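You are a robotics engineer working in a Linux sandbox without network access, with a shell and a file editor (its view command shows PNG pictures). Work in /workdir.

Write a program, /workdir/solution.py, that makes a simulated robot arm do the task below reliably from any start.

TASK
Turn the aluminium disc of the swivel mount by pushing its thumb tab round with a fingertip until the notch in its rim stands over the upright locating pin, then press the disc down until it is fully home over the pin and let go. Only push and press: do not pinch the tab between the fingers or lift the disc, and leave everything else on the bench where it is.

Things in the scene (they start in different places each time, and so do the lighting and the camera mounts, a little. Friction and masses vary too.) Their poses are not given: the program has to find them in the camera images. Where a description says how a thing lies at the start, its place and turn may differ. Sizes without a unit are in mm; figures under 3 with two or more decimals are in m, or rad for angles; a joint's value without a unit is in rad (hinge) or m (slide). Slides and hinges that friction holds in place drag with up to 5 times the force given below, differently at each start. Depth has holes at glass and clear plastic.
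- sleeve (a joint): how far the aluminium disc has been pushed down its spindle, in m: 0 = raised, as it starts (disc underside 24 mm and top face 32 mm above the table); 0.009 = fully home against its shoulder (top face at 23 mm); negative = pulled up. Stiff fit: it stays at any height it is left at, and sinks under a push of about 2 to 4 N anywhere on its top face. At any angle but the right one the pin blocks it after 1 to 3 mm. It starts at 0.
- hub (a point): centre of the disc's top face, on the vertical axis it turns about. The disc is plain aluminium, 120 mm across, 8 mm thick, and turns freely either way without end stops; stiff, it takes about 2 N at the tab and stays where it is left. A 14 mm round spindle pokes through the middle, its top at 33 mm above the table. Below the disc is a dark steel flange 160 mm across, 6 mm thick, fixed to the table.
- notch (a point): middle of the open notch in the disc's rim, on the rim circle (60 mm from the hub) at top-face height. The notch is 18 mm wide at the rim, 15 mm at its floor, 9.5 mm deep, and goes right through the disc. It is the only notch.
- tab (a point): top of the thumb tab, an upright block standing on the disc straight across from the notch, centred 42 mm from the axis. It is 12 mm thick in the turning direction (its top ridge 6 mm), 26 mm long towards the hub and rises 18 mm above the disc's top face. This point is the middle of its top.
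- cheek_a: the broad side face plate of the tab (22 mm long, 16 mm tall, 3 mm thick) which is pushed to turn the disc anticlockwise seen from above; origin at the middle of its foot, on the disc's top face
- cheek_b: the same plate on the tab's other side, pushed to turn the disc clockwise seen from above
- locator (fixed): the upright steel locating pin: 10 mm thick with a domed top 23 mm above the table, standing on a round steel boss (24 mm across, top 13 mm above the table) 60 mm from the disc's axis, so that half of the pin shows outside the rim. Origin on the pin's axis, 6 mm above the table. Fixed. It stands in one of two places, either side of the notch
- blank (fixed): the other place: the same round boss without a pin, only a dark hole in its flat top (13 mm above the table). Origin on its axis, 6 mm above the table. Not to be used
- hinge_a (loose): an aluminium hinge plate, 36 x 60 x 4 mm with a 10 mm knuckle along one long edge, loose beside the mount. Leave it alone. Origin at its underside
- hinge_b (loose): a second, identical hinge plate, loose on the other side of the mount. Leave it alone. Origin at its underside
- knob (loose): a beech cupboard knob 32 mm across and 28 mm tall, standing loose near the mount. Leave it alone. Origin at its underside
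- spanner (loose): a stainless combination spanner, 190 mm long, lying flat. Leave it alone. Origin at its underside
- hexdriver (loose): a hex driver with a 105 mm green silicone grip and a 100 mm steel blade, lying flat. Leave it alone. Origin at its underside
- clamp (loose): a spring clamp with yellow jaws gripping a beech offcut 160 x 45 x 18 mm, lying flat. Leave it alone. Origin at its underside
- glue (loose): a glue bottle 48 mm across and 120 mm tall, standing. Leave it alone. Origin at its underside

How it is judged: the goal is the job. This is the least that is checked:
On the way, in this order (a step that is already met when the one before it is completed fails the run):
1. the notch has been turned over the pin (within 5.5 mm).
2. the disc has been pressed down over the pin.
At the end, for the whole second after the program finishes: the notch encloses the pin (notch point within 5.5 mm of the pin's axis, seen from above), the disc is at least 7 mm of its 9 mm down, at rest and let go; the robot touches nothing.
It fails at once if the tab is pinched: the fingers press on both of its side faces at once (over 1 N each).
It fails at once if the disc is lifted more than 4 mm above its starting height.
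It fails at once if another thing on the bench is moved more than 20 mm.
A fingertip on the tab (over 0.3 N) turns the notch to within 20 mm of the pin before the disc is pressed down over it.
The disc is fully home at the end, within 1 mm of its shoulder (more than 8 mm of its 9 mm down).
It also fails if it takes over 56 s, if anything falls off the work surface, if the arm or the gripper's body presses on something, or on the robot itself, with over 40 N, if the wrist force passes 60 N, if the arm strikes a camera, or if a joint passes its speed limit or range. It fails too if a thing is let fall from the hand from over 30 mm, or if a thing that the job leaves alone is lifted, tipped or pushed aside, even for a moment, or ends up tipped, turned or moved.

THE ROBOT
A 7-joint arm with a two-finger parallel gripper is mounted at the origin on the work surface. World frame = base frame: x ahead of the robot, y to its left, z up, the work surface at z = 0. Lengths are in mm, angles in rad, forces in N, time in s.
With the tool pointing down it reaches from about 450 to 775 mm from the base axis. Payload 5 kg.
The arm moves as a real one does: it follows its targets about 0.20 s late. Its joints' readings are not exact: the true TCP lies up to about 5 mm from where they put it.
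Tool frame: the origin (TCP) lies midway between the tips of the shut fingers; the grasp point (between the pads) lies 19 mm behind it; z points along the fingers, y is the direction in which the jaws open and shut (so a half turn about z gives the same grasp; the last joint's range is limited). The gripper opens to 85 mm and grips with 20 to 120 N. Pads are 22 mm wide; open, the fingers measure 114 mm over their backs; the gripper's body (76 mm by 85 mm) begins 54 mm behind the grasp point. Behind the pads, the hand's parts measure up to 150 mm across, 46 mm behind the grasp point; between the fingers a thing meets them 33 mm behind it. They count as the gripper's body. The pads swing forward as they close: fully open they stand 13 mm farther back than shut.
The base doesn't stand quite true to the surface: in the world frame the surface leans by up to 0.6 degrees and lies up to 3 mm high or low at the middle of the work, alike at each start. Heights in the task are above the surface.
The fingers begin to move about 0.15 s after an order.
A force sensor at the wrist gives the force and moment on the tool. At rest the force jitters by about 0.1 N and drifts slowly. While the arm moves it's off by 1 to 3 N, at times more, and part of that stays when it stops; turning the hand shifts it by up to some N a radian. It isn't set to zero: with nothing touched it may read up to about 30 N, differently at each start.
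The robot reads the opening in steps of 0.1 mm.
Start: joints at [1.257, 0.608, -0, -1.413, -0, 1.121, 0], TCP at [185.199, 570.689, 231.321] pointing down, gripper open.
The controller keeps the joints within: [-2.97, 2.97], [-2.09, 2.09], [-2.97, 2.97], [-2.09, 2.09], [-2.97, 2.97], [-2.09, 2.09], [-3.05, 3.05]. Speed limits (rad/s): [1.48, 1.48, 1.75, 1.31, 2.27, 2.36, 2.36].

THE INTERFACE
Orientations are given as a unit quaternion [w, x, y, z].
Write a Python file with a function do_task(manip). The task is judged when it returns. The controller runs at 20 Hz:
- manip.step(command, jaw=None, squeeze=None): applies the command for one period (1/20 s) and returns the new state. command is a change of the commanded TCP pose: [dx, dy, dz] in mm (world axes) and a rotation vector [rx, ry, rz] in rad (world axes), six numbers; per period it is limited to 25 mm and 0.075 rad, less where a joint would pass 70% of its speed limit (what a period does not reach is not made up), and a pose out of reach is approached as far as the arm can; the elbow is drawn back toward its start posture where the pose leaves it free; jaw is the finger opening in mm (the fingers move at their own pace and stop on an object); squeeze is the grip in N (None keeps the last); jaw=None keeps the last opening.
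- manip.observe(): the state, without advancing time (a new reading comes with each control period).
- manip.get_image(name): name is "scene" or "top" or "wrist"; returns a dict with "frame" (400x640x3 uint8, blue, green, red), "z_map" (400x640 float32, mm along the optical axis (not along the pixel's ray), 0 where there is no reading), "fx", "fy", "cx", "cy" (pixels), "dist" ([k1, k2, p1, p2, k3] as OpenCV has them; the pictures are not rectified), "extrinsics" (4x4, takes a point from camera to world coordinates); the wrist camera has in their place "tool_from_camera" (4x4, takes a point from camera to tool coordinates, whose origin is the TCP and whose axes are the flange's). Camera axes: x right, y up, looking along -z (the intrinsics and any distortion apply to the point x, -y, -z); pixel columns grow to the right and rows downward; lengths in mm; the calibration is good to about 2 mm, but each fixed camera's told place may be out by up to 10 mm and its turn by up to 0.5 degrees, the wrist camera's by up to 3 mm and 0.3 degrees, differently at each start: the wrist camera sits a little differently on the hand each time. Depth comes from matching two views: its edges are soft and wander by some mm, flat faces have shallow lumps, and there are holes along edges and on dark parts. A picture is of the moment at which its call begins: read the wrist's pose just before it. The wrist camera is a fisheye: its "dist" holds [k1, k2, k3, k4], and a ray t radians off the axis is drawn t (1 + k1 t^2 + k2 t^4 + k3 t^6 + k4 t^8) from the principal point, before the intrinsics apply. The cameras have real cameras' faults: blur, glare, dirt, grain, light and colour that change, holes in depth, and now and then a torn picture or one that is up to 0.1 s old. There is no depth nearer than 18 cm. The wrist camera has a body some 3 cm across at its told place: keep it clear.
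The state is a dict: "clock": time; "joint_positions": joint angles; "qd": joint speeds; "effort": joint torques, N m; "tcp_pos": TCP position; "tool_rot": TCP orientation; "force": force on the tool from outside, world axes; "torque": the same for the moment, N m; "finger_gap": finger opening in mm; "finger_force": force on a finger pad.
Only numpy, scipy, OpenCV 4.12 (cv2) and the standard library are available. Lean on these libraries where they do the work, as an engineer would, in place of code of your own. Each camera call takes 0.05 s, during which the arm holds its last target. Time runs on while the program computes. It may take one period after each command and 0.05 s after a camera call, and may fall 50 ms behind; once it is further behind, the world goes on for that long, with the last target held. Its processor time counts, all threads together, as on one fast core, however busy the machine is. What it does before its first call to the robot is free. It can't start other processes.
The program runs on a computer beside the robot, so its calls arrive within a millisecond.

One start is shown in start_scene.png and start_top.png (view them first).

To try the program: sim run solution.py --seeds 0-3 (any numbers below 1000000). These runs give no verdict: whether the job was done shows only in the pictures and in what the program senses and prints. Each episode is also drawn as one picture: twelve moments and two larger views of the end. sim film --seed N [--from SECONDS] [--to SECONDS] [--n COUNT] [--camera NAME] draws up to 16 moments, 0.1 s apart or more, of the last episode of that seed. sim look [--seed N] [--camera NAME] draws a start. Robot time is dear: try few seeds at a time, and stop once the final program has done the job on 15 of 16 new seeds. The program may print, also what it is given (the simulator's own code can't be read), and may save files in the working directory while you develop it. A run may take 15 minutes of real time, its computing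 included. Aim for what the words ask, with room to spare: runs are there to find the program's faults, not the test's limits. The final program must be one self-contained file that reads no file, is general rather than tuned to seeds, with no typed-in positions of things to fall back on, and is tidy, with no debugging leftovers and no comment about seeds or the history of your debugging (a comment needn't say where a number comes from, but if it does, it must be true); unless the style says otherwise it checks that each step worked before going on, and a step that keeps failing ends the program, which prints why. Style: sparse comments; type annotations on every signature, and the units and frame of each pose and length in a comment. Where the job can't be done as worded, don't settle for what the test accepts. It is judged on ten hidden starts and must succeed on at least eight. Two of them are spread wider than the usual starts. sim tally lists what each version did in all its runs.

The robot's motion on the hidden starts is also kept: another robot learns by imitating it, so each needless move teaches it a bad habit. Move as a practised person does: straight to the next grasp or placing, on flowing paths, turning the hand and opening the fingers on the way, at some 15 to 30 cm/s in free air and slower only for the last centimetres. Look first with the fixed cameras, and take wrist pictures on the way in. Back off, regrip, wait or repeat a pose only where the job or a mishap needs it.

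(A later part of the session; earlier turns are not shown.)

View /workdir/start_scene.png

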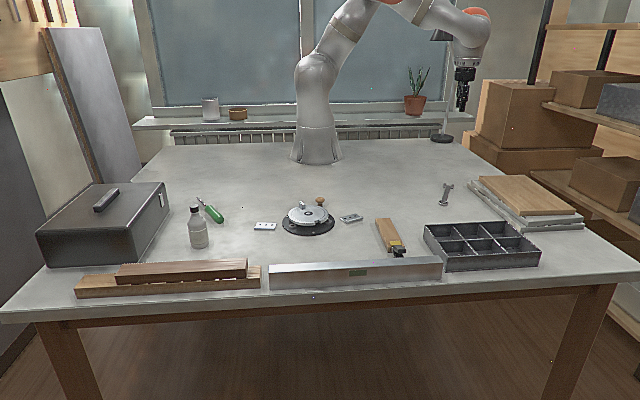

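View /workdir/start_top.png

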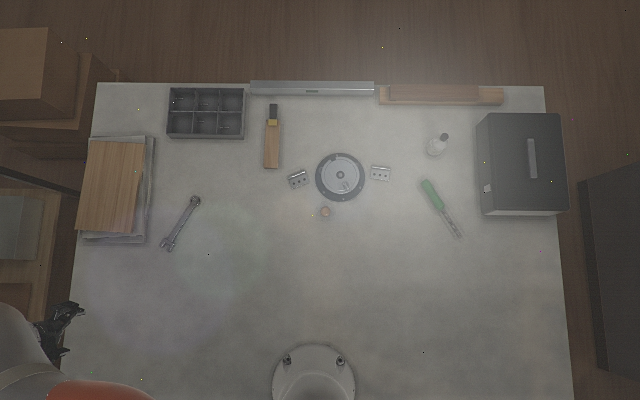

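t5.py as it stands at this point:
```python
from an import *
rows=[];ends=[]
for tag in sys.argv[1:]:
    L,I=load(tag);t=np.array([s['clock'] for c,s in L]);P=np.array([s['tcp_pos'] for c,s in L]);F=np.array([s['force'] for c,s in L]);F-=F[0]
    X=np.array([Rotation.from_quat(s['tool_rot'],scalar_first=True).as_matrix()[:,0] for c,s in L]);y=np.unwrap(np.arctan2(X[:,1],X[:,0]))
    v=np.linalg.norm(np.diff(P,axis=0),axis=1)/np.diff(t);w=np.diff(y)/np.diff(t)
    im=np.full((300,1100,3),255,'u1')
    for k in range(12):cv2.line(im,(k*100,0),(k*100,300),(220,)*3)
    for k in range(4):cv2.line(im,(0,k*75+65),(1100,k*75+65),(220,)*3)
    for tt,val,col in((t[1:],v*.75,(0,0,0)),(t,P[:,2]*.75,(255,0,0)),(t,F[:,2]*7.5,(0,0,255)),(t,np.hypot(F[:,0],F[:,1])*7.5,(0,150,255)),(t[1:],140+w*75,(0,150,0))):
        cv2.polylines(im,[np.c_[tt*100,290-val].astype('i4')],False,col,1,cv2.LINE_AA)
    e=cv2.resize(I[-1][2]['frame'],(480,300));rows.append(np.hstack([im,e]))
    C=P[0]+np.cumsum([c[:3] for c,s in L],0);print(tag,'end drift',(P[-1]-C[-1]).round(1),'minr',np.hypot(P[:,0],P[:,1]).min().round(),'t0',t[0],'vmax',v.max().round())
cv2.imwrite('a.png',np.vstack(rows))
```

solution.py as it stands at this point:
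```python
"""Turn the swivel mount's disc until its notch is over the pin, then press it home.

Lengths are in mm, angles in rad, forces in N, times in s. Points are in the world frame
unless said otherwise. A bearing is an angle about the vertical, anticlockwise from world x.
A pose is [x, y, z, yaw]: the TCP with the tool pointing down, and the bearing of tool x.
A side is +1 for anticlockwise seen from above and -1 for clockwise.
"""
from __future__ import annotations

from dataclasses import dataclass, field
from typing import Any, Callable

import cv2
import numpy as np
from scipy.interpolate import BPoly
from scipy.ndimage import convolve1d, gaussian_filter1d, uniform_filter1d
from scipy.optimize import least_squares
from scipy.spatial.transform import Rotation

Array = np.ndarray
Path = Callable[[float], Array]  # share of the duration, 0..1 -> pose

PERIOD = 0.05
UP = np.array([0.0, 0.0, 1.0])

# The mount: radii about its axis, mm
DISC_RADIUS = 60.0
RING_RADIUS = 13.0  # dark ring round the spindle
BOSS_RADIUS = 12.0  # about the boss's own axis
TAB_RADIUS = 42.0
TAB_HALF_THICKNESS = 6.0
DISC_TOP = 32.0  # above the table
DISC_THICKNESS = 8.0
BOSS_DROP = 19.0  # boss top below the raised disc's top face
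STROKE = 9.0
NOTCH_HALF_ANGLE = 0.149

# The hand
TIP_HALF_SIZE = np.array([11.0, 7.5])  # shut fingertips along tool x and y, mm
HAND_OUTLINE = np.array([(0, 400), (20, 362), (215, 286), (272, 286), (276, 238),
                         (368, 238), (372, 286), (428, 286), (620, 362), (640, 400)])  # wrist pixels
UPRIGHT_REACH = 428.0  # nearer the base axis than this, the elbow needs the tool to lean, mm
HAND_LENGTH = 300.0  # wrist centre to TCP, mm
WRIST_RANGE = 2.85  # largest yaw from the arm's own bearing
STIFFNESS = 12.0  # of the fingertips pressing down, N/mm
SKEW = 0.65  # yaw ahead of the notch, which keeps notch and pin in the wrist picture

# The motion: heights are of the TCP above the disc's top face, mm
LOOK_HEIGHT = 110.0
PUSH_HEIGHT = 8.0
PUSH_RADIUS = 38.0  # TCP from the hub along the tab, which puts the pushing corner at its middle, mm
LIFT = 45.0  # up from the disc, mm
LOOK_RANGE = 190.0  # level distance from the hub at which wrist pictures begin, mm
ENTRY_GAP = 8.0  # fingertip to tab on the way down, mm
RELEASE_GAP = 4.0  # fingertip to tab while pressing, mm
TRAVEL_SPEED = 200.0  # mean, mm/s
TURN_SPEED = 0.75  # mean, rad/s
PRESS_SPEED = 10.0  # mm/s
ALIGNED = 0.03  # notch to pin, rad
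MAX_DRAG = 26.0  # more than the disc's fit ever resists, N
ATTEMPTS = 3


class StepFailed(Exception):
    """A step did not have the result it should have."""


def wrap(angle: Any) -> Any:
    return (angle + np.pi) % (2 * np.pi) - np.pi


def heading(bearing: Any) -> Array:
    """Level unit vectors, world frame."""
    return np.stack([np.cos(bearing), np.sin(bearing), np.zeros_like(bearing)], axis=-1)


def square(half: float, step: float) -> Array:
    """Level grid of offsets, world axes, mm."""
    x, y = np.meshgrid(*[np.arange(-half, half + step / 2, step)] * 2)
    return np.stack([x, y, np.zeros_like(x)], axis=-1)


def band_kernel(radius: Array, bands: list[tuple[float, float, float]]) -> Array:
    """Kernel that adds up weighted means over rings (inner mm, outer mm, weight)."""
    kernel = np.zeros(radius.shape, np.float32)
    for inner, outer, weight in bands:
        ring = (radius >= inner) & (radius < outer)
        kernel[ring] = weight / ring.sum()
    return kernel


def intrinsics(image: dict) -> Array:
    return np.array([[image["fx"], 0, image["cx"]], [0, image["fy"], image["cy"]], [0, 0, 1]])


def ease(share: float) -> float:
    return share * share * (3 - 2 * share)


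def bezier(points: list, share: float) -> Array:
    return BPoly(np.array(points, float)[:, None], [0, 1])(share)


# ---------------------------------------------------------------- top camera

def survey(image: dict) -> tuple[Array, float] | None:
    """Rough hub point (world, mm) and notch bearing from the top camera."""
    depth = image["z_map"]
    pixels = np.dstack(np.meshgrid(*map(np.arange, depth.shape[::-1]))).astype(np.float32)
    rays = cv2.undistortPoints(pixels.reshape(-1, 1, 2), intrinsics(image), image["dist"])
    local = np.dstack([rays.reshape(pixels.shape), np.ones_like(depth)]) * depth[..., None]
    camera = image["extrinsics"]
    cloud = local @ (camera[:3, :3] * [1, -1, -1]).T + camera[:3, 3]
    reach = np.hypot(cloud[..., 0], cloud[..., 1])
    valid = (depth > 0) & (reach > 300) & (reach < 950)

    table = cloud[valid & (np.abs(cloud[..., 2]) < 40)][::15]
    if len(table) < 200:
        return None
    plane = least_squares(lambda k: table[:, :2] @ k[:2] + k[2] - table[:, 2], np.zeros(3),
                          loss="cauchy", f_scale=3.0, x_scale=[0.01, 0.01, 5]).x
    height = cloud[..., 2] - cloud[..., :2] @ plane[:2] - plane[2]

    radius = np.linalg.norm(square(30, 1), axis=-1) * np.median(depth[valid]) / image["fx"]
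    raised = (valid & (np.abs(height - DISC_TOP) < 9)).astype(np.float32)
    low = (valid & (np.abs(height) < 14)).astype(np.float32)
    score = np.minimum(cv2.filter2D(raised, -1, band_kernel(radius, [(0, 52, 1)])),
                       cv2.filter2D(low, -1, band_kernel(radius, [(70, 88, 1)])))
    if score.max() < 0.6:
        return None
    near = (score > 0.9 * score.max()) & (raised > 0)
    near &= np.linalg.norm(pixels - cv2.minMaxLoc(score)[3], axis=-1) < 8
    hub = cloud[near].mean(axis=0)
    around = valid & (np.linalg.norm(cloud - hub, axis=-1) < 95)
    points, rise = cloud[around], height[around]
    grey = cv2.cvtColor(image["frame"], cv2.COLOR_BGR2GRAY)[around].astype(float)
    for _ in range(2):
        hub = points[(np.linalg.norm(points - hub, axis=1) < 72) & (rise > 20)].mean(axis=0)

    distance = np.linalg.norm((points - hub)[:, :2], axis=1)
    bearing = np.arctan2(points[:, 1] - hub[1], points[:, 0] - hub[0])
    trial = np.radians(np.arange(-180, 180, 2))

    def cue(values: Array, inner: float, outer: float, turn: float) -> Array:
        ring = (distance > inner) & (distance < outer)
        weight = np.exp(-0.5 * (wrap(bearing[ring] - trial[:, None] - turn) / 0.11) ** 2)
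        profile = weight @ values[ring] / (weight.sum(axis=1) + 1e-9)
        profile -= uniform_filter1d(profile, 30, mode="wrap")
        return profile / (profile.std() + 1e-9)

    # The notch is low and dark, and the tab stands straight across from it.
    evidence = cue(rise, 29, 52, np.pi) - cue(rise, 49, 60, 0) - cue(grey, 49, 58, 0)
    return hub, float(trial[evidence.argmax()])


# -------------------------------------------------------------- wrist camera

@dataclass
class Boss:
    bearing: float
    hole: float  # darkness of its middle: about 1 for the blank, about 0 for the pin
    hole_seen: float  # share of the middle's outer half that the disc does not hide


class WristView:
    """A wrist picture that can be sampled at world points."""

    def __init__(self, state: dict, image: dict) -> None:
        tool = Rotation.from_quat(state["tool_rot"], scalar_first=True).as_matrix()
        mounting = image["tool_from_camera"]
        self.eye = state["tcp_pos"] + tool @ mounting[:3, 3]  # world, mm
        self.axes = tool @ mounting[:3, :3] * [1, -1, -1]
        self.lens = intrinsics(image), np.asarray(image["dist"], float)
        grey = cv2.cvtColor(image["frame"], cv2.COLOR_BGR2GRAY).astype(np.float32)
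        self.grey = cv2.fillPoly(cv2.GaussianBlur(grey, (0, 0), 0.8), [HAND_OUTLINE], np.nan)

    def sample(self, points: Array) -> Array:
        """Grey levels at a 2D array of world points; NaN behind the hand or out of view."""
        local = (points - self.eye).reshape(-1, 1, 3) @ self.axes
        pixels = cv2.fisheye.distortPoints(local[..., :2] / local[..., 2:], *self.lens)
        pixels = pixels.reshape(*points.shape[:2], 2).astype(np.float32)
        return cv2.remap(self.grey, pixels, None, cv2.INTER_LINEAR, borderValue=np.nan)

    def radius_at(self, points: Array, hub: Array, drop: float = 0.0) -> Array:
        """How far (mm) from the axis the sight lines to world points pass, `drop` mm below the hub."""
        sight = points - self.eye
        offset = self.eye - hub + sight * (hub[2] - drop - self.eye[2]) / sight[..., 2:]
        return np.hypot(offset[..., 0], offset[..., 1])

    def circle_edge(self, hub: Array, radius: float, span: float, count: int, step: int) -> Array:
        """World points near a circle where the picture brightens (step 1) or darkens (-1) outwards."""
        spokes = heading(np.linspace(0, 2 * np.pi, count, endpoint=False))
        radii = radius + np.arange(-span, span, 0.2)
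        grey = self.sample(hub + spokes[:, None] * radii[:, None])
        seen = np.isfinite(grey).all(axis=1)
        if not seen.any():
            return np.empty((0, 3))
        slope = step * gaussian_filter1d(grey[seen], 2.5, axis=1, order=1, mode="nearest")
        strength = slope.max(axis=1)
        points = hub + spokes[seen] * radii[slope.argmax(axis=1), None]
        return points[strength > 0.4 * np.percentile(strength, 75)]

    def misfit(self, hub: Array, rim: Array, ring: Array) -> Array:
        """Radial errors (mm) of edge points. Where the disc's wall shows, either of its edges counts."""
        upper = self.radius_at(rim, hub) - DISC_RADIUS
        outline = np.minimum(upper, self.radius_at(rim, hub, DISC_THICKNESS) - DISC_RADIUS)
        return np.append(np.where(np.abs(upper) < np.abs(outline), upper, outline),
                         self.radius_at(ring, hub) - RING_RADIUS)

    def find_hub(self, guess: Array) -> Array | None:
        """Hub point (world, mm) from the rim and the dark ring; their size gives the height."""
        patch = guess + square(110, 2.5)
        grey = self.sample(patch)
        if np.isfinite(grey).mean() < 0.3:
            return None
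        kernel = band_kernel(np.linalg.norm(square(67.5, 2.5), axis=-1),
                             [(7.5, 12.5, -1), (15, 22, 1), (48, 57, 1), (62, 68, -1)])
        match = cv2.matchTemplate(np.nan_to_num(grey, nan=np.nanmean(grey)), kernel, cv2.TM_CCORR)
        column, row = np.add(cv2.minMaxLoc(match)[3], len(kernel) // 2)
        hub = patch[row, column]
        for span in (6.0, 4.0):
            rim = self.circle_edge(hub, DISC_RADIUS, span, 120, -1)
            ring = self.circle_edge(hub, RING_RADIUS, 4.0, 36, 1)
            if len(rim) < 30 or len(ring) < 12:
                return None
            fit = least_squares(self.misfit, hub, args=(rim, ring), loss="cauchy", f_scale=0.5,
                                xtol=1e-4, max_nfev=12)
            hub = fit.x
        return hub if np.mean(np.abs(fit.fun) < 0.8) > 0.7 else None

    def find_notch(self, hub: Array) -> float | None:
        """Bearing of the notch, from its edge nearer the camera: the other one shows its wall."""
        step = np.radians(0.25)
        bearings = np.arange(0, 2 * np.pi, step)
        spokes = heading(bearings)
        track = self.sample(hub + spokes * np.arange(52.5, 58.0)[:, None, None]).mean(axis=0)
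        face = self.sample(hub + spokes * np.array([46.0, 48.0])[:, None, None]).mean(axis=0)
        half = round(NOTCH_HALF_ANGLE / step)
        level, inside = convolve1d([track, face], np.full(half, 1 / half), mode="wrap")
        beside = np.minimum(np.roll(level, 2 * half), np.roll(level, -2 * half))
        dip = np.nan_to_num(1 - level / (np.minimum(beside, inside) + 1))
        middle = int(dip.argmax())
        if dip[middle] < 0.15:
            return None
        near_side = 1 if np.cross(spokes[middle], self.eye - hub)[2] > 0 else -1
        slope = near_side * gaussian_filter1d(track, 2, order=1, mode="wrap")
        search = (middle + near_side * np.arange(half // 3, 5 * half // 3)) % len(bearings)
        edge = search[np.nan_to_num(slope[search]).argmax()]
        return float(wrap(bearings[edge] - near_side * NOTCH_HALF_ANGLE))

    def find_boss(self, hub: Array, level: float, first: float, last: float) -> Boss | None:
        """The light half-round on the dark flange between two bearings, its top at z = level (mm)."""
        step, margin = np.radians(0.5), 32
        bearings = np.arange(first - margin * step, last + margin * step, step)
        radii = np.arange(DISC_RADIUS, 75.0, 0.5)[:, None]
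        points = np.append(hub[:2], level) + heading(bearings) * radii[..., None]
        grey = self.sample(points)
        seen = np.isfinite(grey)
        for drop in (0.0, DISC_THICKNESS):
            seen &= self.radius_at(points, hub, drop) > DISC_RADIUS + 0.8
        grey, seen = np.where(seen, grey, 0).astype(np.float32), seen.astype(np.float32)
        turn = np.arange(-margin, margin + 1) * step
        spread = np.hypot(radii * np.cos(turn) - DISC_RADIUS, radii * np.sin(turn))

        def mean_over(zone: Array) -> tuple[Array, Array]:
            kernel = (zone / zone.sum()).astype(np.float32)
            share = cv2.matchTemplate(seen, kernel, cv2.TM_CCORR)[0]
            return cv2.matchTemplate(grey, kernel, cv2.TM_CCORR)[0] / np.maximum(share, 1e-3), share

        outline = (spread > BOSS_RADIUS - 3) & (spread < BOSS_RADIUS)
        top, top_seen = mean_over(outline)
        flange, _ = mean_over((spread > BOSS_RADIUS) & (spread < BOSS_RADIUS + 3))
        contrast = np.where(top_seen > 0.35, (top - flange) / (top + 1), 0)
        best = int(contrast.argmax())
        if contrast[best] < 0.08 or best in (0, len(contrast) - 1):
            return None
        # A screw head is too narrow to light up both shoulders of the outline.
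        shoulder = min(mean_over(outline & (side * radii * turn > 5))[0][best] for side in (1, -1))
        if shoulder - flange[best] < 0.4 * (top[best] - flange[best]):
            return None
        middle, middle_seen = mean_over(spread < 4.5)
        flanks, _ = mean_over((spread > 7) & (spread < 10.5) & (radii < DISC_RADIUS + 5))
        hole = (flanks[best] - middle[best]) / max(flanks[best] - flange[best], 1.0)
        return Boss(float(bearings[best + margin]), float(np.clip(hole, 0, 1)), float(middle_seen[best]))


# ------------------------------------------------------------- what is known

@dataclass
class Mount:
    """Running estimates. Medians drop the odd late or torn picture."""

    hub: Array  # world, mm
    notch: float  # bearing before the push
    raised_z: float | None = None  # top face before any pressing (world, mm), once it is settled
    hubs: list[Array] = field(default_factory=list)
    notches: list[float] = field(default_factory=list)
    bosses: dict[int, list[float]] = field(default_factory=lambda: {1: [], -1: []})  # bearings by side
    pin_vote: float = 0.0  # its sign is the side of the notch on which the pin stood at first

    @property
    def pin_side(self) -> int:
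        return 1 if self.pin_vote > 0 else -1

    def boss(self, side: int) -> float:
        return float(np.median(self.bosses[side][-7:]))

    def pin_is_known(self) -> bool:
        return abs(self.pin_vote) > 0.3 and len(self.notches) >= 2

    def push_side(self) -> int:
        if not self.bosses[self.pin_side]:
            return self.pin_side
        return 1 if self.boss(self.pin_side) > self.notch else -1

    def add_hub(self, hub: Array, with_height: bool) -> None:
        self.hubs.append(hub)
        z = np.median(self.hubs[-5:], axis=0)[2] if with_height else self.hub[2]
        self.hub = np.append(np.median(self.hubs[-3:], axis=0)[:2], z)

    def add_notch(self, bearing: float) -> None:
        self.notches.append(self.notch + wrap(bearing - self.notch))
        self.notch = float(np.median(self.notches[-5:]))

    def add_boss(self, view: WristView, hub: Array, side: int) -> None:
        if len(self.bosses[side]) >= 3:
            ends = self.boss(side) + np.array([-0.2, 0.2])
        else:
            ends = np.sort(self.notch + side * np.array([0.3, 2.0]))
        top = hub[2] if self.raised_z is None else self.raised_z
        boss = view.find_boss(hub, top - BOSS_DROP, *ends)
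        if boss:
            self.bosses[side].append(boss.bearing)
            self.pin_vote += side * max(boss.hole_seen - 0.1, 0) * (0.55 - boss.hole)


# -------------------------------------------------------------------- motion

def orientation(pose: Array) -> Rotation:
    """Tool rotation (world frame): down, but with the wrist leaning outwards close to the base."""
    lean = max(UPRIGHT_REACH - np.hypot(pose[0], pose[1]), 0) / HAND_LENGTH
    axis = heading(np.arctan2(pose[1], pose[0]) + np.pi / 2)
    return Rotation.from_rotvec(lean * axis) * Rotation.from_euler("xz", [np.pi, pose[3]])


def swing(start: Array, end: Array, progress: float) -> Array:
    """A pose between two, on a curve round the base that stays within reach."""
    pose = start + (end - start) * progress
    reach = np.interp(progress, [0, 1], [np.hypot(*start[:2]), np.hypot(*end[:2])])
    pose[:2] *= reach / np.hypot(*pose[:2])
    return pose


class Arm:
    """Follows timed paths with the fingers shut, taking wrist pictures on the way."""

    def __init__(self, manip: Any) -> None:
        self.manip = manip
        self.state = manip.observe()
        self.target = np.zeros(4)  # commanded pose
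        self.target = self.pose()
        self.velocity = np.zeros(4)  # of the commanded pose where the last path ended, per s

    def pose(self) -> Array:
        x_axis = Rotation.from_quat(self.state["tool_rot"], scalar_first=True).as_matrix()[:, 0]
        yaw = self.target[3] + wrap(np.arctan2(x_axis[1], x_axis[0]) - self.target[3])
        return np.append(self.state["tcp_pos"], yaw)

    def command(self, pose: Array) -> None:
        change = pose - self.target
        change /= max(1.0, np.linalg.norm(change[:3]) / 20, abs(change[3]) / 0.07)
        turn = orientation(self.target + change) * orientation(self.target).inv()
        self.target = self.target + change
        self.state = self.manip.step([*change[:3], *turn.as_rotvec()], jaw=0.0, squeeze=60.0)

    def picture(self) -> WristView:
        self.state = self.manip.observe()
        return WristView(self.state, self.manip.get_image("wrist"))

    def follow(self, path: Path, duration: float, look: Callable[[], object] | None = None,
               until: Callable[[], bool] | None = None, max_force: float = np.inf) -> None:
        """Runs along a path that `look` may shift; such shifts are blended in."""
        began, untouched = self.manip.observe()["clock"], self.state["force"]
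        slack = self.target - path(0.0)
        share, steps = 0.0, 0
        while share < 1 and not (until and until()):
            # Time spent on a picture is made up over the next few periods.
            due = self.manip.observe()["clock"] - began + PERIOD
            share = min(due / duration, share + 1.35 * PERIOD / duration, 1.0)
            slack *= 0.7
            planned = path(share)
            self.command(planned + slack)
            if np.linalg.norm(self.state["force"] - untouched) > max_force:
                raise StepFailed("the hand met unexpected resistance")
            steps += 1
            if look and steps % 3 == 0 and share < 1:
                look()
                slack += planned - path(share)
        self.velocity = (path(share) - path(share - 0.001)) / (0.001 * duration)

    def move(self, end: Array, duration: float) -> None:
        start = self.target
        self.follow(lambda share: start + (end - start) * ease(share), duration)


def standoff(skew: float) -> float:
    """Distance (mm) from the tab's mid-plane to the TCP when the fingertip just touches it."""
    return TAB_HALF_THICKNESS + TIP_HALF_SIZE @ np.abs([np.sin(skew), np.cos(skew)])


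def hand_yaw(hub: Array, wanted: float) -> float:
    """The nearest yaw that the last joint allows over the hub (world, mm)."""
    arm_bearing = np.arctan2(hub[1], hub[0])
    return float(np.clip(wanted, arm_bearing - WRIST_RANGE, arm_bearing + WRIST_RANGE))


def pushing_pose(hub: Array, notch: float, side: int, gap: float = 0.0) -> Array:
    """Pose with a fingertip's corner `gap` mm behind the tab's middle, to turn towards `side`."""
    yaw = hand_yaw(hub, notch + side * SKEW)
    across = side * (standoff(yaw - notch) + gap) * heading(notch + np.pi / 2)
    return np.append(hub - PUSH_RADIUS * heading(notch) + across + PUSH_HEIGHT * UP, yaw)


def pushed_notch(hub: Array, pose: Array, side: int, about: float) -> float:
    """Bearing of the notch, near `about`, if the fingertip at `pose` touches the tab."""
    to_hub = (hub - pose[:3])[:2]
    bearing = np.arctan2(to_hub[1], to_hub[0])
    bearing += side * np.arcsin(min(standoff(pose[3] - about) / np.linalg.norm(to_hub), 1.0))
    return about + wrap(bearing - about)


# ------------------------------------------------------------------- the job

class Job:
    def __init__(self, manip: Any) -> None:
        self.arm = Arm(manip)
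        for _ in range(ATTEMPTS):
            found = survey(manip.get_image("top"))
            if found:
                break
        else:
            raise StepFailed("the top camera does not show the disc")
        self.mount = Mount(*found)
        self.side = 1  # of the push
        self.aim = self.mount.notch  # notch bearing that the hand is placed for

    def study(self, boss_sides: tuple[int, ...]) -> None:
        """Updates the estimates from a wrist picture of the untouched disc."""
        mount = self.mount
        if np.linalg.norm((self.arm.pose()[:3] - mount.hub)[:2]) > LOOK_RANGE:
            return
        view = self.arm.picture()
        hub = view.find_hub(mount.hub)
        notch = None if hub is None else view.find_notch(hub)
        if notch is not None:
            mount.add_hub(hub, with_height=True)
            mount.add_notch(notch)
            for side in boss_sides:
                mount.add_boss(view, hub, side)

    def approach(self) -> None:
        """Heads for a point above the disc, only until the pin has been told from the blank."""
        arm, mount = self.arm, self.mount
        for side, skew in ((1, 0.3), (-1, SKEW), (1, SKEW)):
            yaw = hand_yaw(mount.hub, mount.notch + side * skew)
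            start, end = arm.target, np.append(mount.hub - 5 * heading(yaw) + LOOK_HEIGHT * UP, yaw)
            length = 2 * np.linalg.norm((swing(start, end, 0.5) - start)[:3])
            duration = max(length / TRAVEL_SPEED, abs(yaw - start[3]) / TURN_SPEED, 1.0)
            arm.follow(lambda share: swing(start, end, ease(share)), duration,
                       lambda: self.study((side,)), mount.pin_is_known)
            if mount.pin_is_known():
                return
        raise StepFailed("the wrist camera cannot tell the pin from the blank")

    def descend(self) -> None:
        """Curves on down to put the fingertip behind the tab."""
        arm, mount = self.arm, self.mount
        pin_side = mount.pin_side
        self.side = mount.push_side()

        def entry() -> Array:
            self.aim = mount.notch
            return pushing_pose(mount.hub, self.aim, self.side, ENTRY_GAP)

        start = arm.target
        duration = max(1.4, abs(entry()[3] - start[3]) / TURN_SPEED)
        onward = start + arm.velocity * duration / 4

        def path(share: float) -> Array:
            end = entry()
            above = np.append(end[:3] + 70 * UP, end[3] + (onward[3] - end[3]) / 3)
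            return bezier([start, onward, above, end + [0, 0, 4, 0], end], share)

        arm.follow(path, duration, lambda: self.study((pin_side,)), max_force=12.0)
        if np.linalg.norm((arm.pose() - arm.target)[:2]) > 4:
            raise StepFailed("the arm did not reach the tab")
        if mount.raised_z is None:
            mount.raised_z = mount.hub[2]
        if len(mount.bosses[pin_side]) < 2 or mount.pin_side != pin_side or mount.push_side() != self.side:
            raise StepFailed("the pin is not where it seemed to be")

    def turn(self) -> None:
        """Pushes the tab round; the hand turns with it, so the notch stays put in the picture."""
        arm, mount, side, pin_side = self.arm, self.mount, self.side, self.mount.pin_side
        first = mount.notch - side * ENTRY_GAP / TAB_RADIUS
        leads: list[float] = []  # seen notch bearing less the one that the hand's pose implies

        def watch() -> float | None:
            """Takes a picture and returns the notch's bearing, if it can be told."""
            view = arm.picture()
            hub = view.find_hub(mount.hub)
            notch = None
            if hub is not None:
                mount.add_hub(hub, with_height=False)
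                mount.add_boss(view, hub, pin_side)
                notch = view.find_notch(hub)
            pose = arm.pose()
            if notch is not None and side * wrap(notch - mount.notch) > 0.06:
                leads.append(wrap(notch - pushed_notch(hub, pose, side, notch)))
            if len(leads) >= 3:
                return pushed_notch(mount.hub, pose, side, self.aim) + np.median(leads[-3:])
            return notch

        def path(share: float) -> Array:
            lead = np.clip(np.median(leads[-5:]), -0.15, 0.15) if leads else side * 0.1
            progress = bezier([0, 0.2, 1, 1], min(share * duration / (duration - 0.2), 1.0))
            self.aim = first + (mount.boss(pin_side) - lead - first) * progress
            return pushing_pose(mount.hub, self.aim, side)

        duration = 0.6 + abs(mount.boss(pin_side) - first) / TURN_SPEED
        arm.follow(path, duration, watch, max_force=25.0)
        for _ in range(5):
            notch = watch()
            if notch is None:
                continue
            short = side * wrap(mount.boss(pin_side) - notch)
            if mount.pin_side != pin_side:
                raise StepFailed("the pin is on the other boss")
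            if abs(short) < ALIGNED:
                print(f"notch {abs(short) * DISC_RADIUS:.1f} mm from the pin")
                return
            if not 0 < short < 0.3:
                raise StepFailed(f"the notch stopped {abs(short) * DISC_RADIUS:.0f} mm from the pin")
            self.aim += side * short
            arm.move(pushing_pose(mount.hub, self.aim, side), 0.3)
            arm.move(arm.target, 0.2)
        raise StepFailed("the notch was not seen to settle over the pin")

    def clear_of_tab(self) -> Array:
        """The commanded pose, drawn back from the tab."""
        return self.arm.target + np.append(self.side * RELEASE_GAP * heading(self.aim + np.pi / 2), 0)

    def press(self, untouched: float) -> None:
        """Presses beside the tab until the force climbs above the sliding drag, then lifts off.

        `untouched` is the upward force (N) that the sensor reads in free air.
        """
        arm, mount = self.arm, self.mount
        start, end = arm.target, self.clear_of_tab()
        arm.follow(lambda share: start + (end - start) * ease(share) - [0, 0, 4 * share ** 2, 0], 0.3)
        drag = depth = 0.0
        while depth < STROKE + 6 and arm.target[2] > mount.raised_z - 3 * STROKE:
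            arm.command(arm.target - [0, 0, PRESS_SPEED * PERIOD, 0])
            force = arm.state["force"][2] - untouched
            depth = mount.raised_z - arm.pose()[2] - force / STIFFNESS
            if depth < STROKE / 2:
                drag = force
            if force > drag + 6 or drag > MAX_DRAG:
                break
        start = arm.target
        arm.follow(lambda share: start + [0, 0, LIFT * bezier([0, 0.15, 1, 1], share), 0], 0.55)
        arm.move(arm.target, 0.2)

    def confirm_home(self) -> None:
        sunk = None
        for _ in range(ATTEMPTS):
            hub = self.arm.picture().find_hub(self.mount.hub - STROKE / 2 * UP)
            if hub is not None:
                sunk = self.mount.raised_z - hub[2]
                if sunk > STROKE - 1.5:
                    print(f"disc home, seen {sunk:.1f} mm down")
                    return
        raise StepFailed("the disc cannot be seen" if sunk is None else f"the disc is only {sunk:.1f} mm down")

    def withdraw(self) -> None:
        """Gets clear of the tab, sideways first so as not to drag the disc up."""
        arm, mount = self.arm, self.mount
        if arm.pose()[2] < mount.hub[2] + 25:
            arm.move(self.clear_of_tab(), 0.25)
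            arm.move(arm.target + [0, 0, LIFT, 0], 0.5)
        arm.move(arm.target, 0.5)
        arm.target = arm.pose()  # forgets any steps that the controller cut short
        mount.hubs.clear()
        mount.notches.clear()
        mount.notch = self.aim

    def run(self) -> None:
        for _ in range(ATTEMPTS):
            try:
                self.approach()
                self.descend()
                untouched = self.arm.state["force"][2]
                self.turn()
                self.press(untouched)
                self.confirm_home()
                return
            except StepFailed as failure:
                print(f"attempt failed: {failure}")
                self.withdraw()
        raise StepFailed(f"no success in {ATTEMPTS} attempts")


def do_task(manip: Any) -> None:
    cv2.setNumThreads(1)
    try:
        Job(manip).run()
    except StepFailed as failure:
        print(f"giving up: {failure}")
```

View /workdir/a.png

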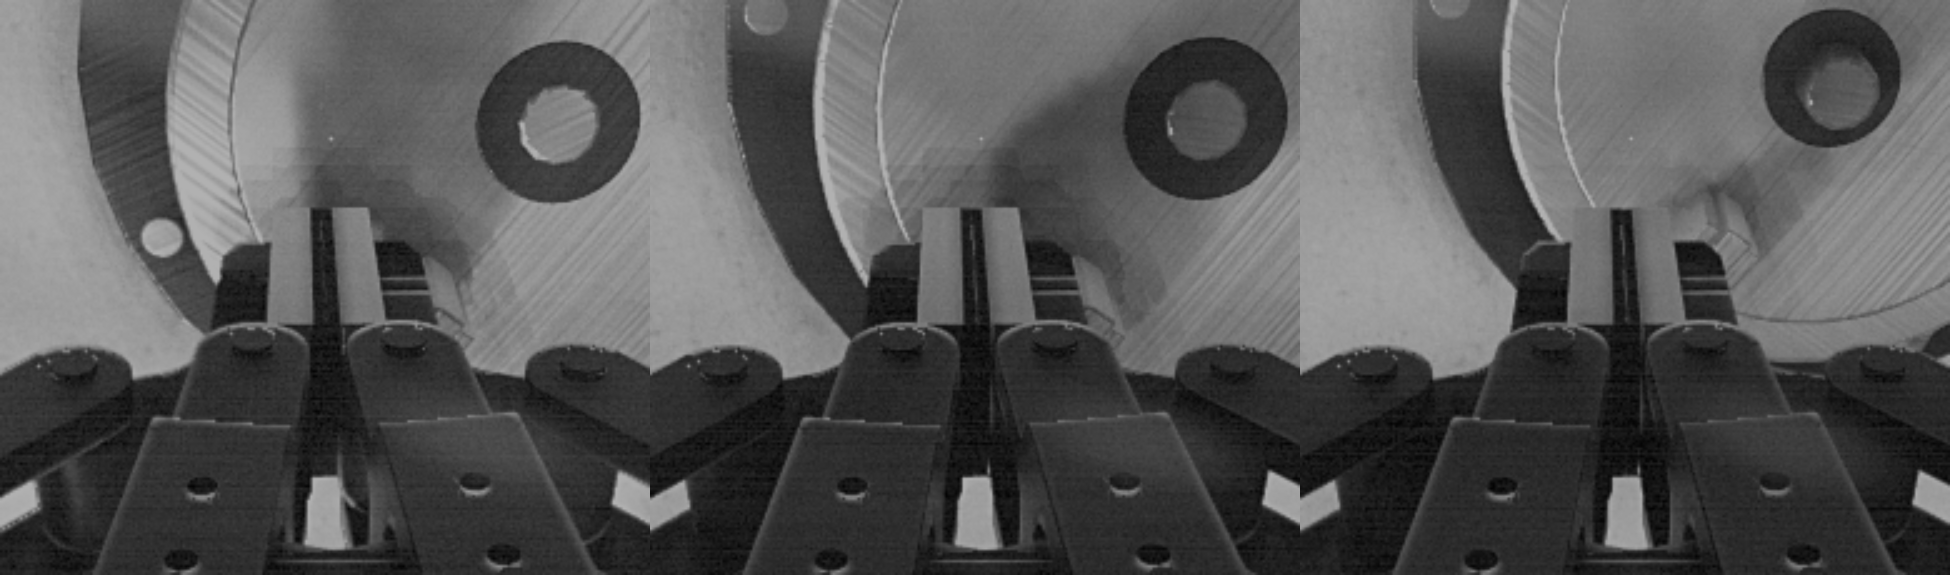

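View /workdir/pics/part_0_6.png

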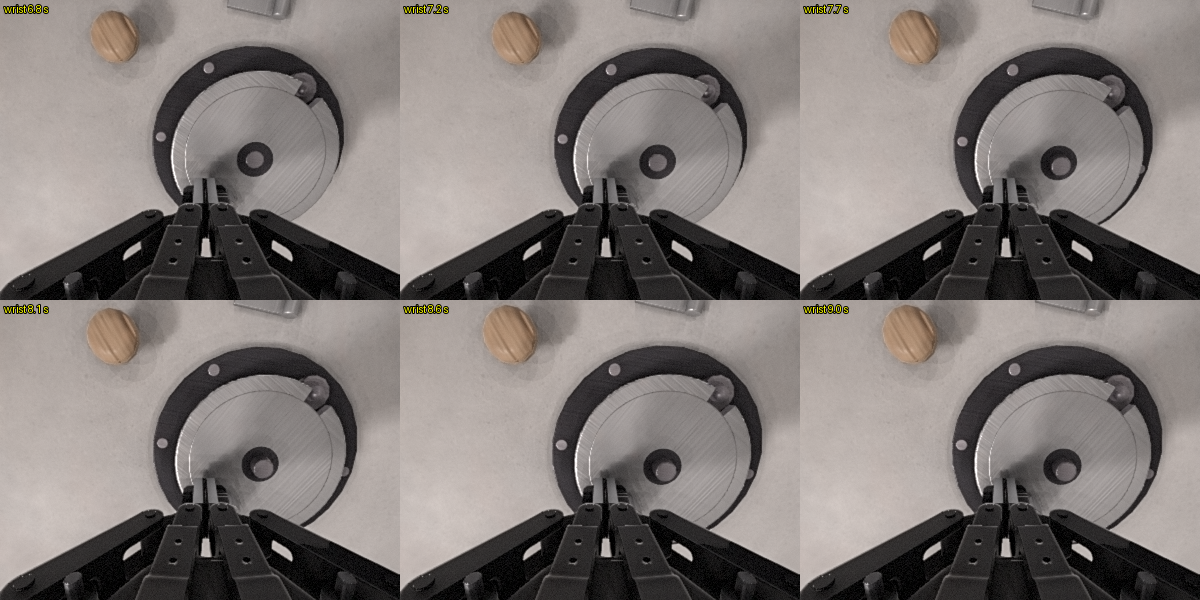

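```bash
cd /workdir; cat solution.py > probe2.py; cat >> probe2.py <<'E'

def do_task(manip):
    global SKEW, PUSH_HEIGHT
    j=Job(manip);j.approach();j.descend();arm,m,side=j.arm,j.mount,j.side
    n=m.notch
    for SKEW in (0.65,0.85,1.05,1.25):
        for PUSH_HEIGHT in (12,10,8,6,3.5):
            arm.move(pushing_pose(m.hub,n,side,10),.45);arm.move(arm.target,.15);f0=arm.state['force']
            arm.move(pushing_pose(m.hub,n+side*.04,side,0),.5);arm.move(arm.target,.3)
            f=arm.state['force']-f0;ff=arm.state['finger_force']
            v=arm.picture();h=v.find_hub(m.hub);n2=v.find_notch(h);m.hub[:2]=h[:2]
            print(SKEW,PUSH_HEIGHT,'extra standoff %.1f'%(side*42*wrap(n2-pushed_notch(h,arm.pose(),side,n2))),'moved %.1f'%np.degrees(wrap(n2-n)),'lat %.1f z %.1f ff %.1f hubz %.1f'%(np.hypot(*f[:2]),f[2],ff,h[2]))
            n=n+wrap(n2-n);arm.move(pushing_pose(m.hub,n,side,10),.3)
    arm.move(arm.target+[0,0,5,0],.3);arm.move(arm.target,.2);print('raised',m.raised_z)
    while arm.state['force'][2]-f0[2]<1.5 and arm.target[2]>m.raised_z-5: arm.command(arm.target-[0,0,.2,0])
    print('touch',arm.pose()[2]);arm.move(arm.target+[0,0,30,0],.4)
E
sim run probe2.py --seeds 6
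```

```text
seed 6: ran (45.7 s)
  peaks (forces smoothed over 0.04 s; joint_speed as a share of its limit): {'wrist_N': 3.99, 'joint_speed': 0.46}
  printed:
    0.65 12 extra standoff -0.1 moved 1.2 lat 2.1 z -0.3 ff 0.7 hubz 33.4
    0.65 10 extra standoff 0.4 moved 2.2 lat 2.0 z 0.4 ff 1.0 hubz 33.4
    0.65 8 extra standoff 0.9 moved 3.0 lat 2.4 z 2.0 ff 1.1 hubz 33.6
    0.65 6 extra standoff 3.2 moved 5.5 lat 2.2 z -0.4 ff 1.1 hubz 33.5
    0.65 3.5 extra standoff 4.2 moved 6.7 lat 2.7 z -0.7 ff 1.1 hubz 33.5
    0.85 12 extra standoff 0.0 moved 2.0 lat 2.1 z -0.3 ff 0.8 hubz 33.7
    0.85 10 extra standoff 0.5 moved 2.5 lat 1.9 z 0.6 ff 1.0 hubz 33.7
    0.85 8 extra standoff 0.7 moved 2.7 lat 2.4 z 1.4 ff 1.2 hubz 33.8
    0.85 6 extra standoff 1.4 moved 3.5 lat 2.9 z 0.1 ff 1.2 hubz 33.7
    0.85 3.5 extra standoff 2.3 moved 4.5 lat 3.0 z -0.1 ff 1.3 hubz 33.8
    1.05 12 extra standoff 0.1 moved 2.3 lat 1.7 z 0.2 ff 0.9 hubz 33.8
    1.05 10 extra standoff 0.4 moved 2.3 lat 2.5 z -0.1 ff 1.1 hubz 33.7
    1.05 8 extra standoff 0.6 moved 2.5 lat 2.6 z 0.7 ff 1.2 hubz 33.6
    1.05 6 extra standoff 0.7 moved 2.8 lat 2.2 z 1.2 ff 1.2 hubz 33.6
    1.05 3.5 extra standoff 0.7 moved 2.7 lat 2.8 z 0.8 ff 1.2 hubz 33.6
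    1.25 12 extra standoff -0.2 moved 1.7 lat 2.5 z 0.9 ff 1.0 hubz 33.3
    1.25 10 extra standoff 0.2 moved 1.8 lat 3.0 z 0.6 ff 1.2 hubz 33.3
    1.25 8 extra standoff 0.3 moved 2.0 lat 2.4 z 0.8 ff 1.2 hubz 33.3
    1.25 6 extra standoff 0.4 moved 2.0 lat 2.5 z 1.1 ff 1.2 hubz 33.2
    1.25 3.5 extra standoff 0.3 moved 2.0 lat 2.6 z 0.9 ff 1.3 hubz 33.0
    raised 33.39599503797449
    touch 32.070528265965976
seed 6 drawn, picture: /workdir/pics/film_23_6.png
1 run
```

```bash
cd /workdir; python3 - <<'E'
s=open('solution.py').read()
def rep(a,b):
    global s
    assert s.count(a)==1,a
    s=s.replace(a,b)
rep("SKEW = 0.65  # yaw ahead of the notch, which keeps notch and pin in the wrist picture",
    "SKEW = 1.1  # yaw ahead of the notch: a pad's corner leads, not the finger's back, and the notch is in view")
rep("PUSH_RADIUS = 38.0  # TCP from the hub along the tab, which puts the pushing corner at its middle, mm\n","")
rep("RELEASE_GAP = 4.0","RELEASE_GAP = 5.0")
rep("TRAVEL_SPEED = 200.0  # mean, mm/s\nTURN_SPEED = 0.75","CRUISE_SPEED = 280.0  # mm/s\nRAMP_TIME = 0.8\nTURN_SPEED = 0.75")
rep('''def bezier(''','''def cruise(share: float, ramp: float) -> float:
    """Progress at a steady speed between two ramps that each take the share `ramp` of the time."""
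    rising, falling = min(share, ramp), max(share - (1 - ramp), 0.0)
    return (share - rising + (rising ** 2 - falling ** 2) / (2 * ramp)) / (1 - ramp)


def bezier(''')
a=s.index("def swing(");b=s.index("class Arm:")
s=s[:a]+'''def swing(start: Array, end: Array, progress: float) -> Array:
    """A pose between two, on a curve round the base that stays within reach."""
    pose = start + (end - start) * progress
    reach = np.interp(progress, [0, 1], [np.hypot(p[0], p[1]) for p in (start, end)])
    bearing = np.interp(progress, [0, 1], [np.arctan2(p[1], p[0]) for p in (start, end)])
    pose[:2] = reach * heading(bearing)[:2]
    return pose


'''+s[b:]
rep('''def pushing_pose(hub: Array, notch: float, side: int, gap: float = 0.0) -> Array:
    """Pose with a fingertip's corner `gap` mm behind the tab's middle, to turn towards `side`."""''','''def pushing_pose(hub: Array, notch: float, side: int) -> Array:
    """Pose with a fingertip's corner against the tab, for turning the disc towards `side`."""''')
rep("side * (standoff(yaw - notch) + gap) *","side * standoff(yaw - notch) *")
rep("hub - PUSH_RADIUS *","hub - TAB_RADIUS *")
a=s.index("        for side, skew in");b=s.index("            if mount.pin_is_known():\n                return")
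s=s[:a]+'''        for side in (1, -1):
            start, end = arm.target, pushing_pose(mount.hub, mount.notch - side * ENTRY_ANGLE, side)
            end[2:] = mount.hub[2] + LOOK_HEIGHT, hand_yaw(mount.hub, mount.notch + side * LOOK_SKEW)
            length = 2 * np.linalg.norm((swing(start, end, 0.5) - start)[:3])
            duration = max(length / CRUISE_SPEED + RAMP_TIME, abs(end[3] - start[3]) / TURN_SPEED,
                           2 * RAMP_TIME)
            arm.follow(lambda share: swing(start, end, cruise(share, RAMP_TIME / duration)), duration,
                       lambda: self.study(side), mount.pin_is_known)
'''+s[b:]
rep("Heads for a point above the disc, only until","Heads for a point above the tab, only until")
rep("def study(self, boss_sides: tuple[int, ...])","def study(self, boss_side: int)")
rep('''            for side in boss_sides:
                mount.add_boss(view, hub, side)''','''            mount.add_boss(view, hub, boss_side)''')
rep("self.study((pin_side,))","self.study(pin_side)")
rep("ENTRY_GAP = 8.0  # fingertip to tab on the way down, mm","LOOK_SKEW = 0.4  # yaw towards the boss being looked at\nENTRY_ANGLE = 0.2  # the fingertip comes down this far round behind the tab")
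rep('''            self.aim = mount.notch
            return pushing_pose(mount.hub, self.aim, self.side, ENTRY_GAP)''','''            self.aim = mount.notch - self.side * ENTRY_ANGLE
            return pushing_pose(mount.hub, self.aim, self.side)''')
rep("first = mount.notch - side * ENTRY_GAP / TAB_RADIUS","first = self.aim")
rep('''        arm.follow(lambda share: start + (end - start) * ease(share) - [0, 0, 4 * share ** 2, 0], 0.3)
''','''        arm.follow(lambda share: bezier([start, start, end, end, end - [0, 0, 2, 0]], share), 0.35)
''')
open('solution.py','w').write(s)
E
cat >> t5.py <<'E'
for tag in sys.argv[1:]:
    L,I=load(tag);s=L[-1][1];X=Rotation.from_quat(s['tool_rot'],scalar_first=True).as_matrix()[:,0];h0,a=survey(I[0][2])
    print(tag,s['joint_positions'].round(2),'hubaz-yaw %.2f'%wrap(np.arctan2(h0[1],h0[0])-np.arctan2(X[1],X[0])),'r %.0f'%np.hypot(*h0[:2]))
E
rm data/r_*; cat solution.py part_log.py > dev.py; sim run dev.py --seeds 6-7;  sim run dev.py --seeds 9-10; sim run dev.py --seeds 2; python3 t5.py $(ls -tr data | grep ^r_ | sed 's/r_//;s/.pkl//')
```

View /workdir/a.png

```text
seed 6: ran (11.25 s)
  peaks (forces smoothed over 0.04 s; joint_speed as a share of its limit): {'wrist_N': 21.06, 'joint_speed': 0.33}
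  printed:
    notch 0.2 mm from the pin
    disc home, seen 9.1 mm down
    tag 233893
seed 7: ran (11.0 s)
  peaks (forces smoothed over 0.04 s; joint_speed as a share of its limit): {'wrist_N': 17.48, 'joint_speed': 0.41}
  printed:
    notch 0.2 mm from the pin
    disc home, seen 9.4 mm down
    tag 131841
seed 6 drawn, picture: /workdir/pics/film_25_6.png
seed 7 drawn, picture: /workdir/pics/film_25_7.png
2 run
seed 9: ran (11.2 s)
  peaks (forces smoothed over 0.04 s; joint_speed as a share of its limit): {'wrist_N': 23.1, 'joint_speed': 0.37}
  printed:
    notch 0.2 mm from the pin
    disc home, seen 8.7 mm down
    tag 239571
seed 10: ran (10.65 s, 0.05 s of it while the program computed)
  peaks (forces smoothed over 0.04 s; joint_speed as a share of its limit): {'wrist_N': 14.46, 'joint_speed': 0.35}
  printed:
    notch 1.1 mm from the pin
    disc home, seen 9.0 mm down
    tag 164565
seed 9 drawn, picture: /workdir/pics/film_27_9.png
seed 10 drawn, picture: /workdir/pics/film_27_10.png
2 run
seed 2: ran (12.15 s)
  peaks (forces smoothed over 0.04 s; joint_speed as a share of its limit): {'wrist_N': 21.42, 'joint_speed': 0.4}
  printed:
    notch 1.0 mm from the pin
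    disc home, seen 10.0 mm down
    tag 18894
seed 2 drawn, picture: /workdir/pics/film_28_2.png
1 run
233893 end drift [ 0.1 -0.1 -2. ] minr 429.0 t0 0.1 vmax 289.0
131841 end drift [ 0.1  0.1 -2. ] minr 430.0 t0 0.1 vmax 278.0
164565 end drift [ 0.1 -0.  -2. ] minr 479.0 t0 0.15 vmax 281.0
239571 end drift [ 0.1 -0.  -2. ] minr 575.0 t0 0.1 vmax 286.0
18894 end drift [ 0.1  0.  -1.2] minr 494.0 t0 0.1 vmax 285.0
233893 [-0.38  0.61  0.11 -1.99 -0.12  0.54 -2.36] hubaz-yaw -2.40 r 472
131841 [ 0.67  0.66 -0.41 -1.97  0.45  0.6   2.4 ] hubaz-yaw 2.67 r 471
164565 [-0.05  0.66  0.13 -1.88 -0.14  0.61 -2.04] hubaz-yaw -2.10 r 525
239571 [-0.29  0.81  0.07 -1.55 -0.07  0.78 -2.3 ] hubaz-yaw -2.29 r 626
18894 [ 0.01  0.73 -0.19 -1.74  0.2   0.69  2.77] hubaz-yaw 2.84 r 546
```

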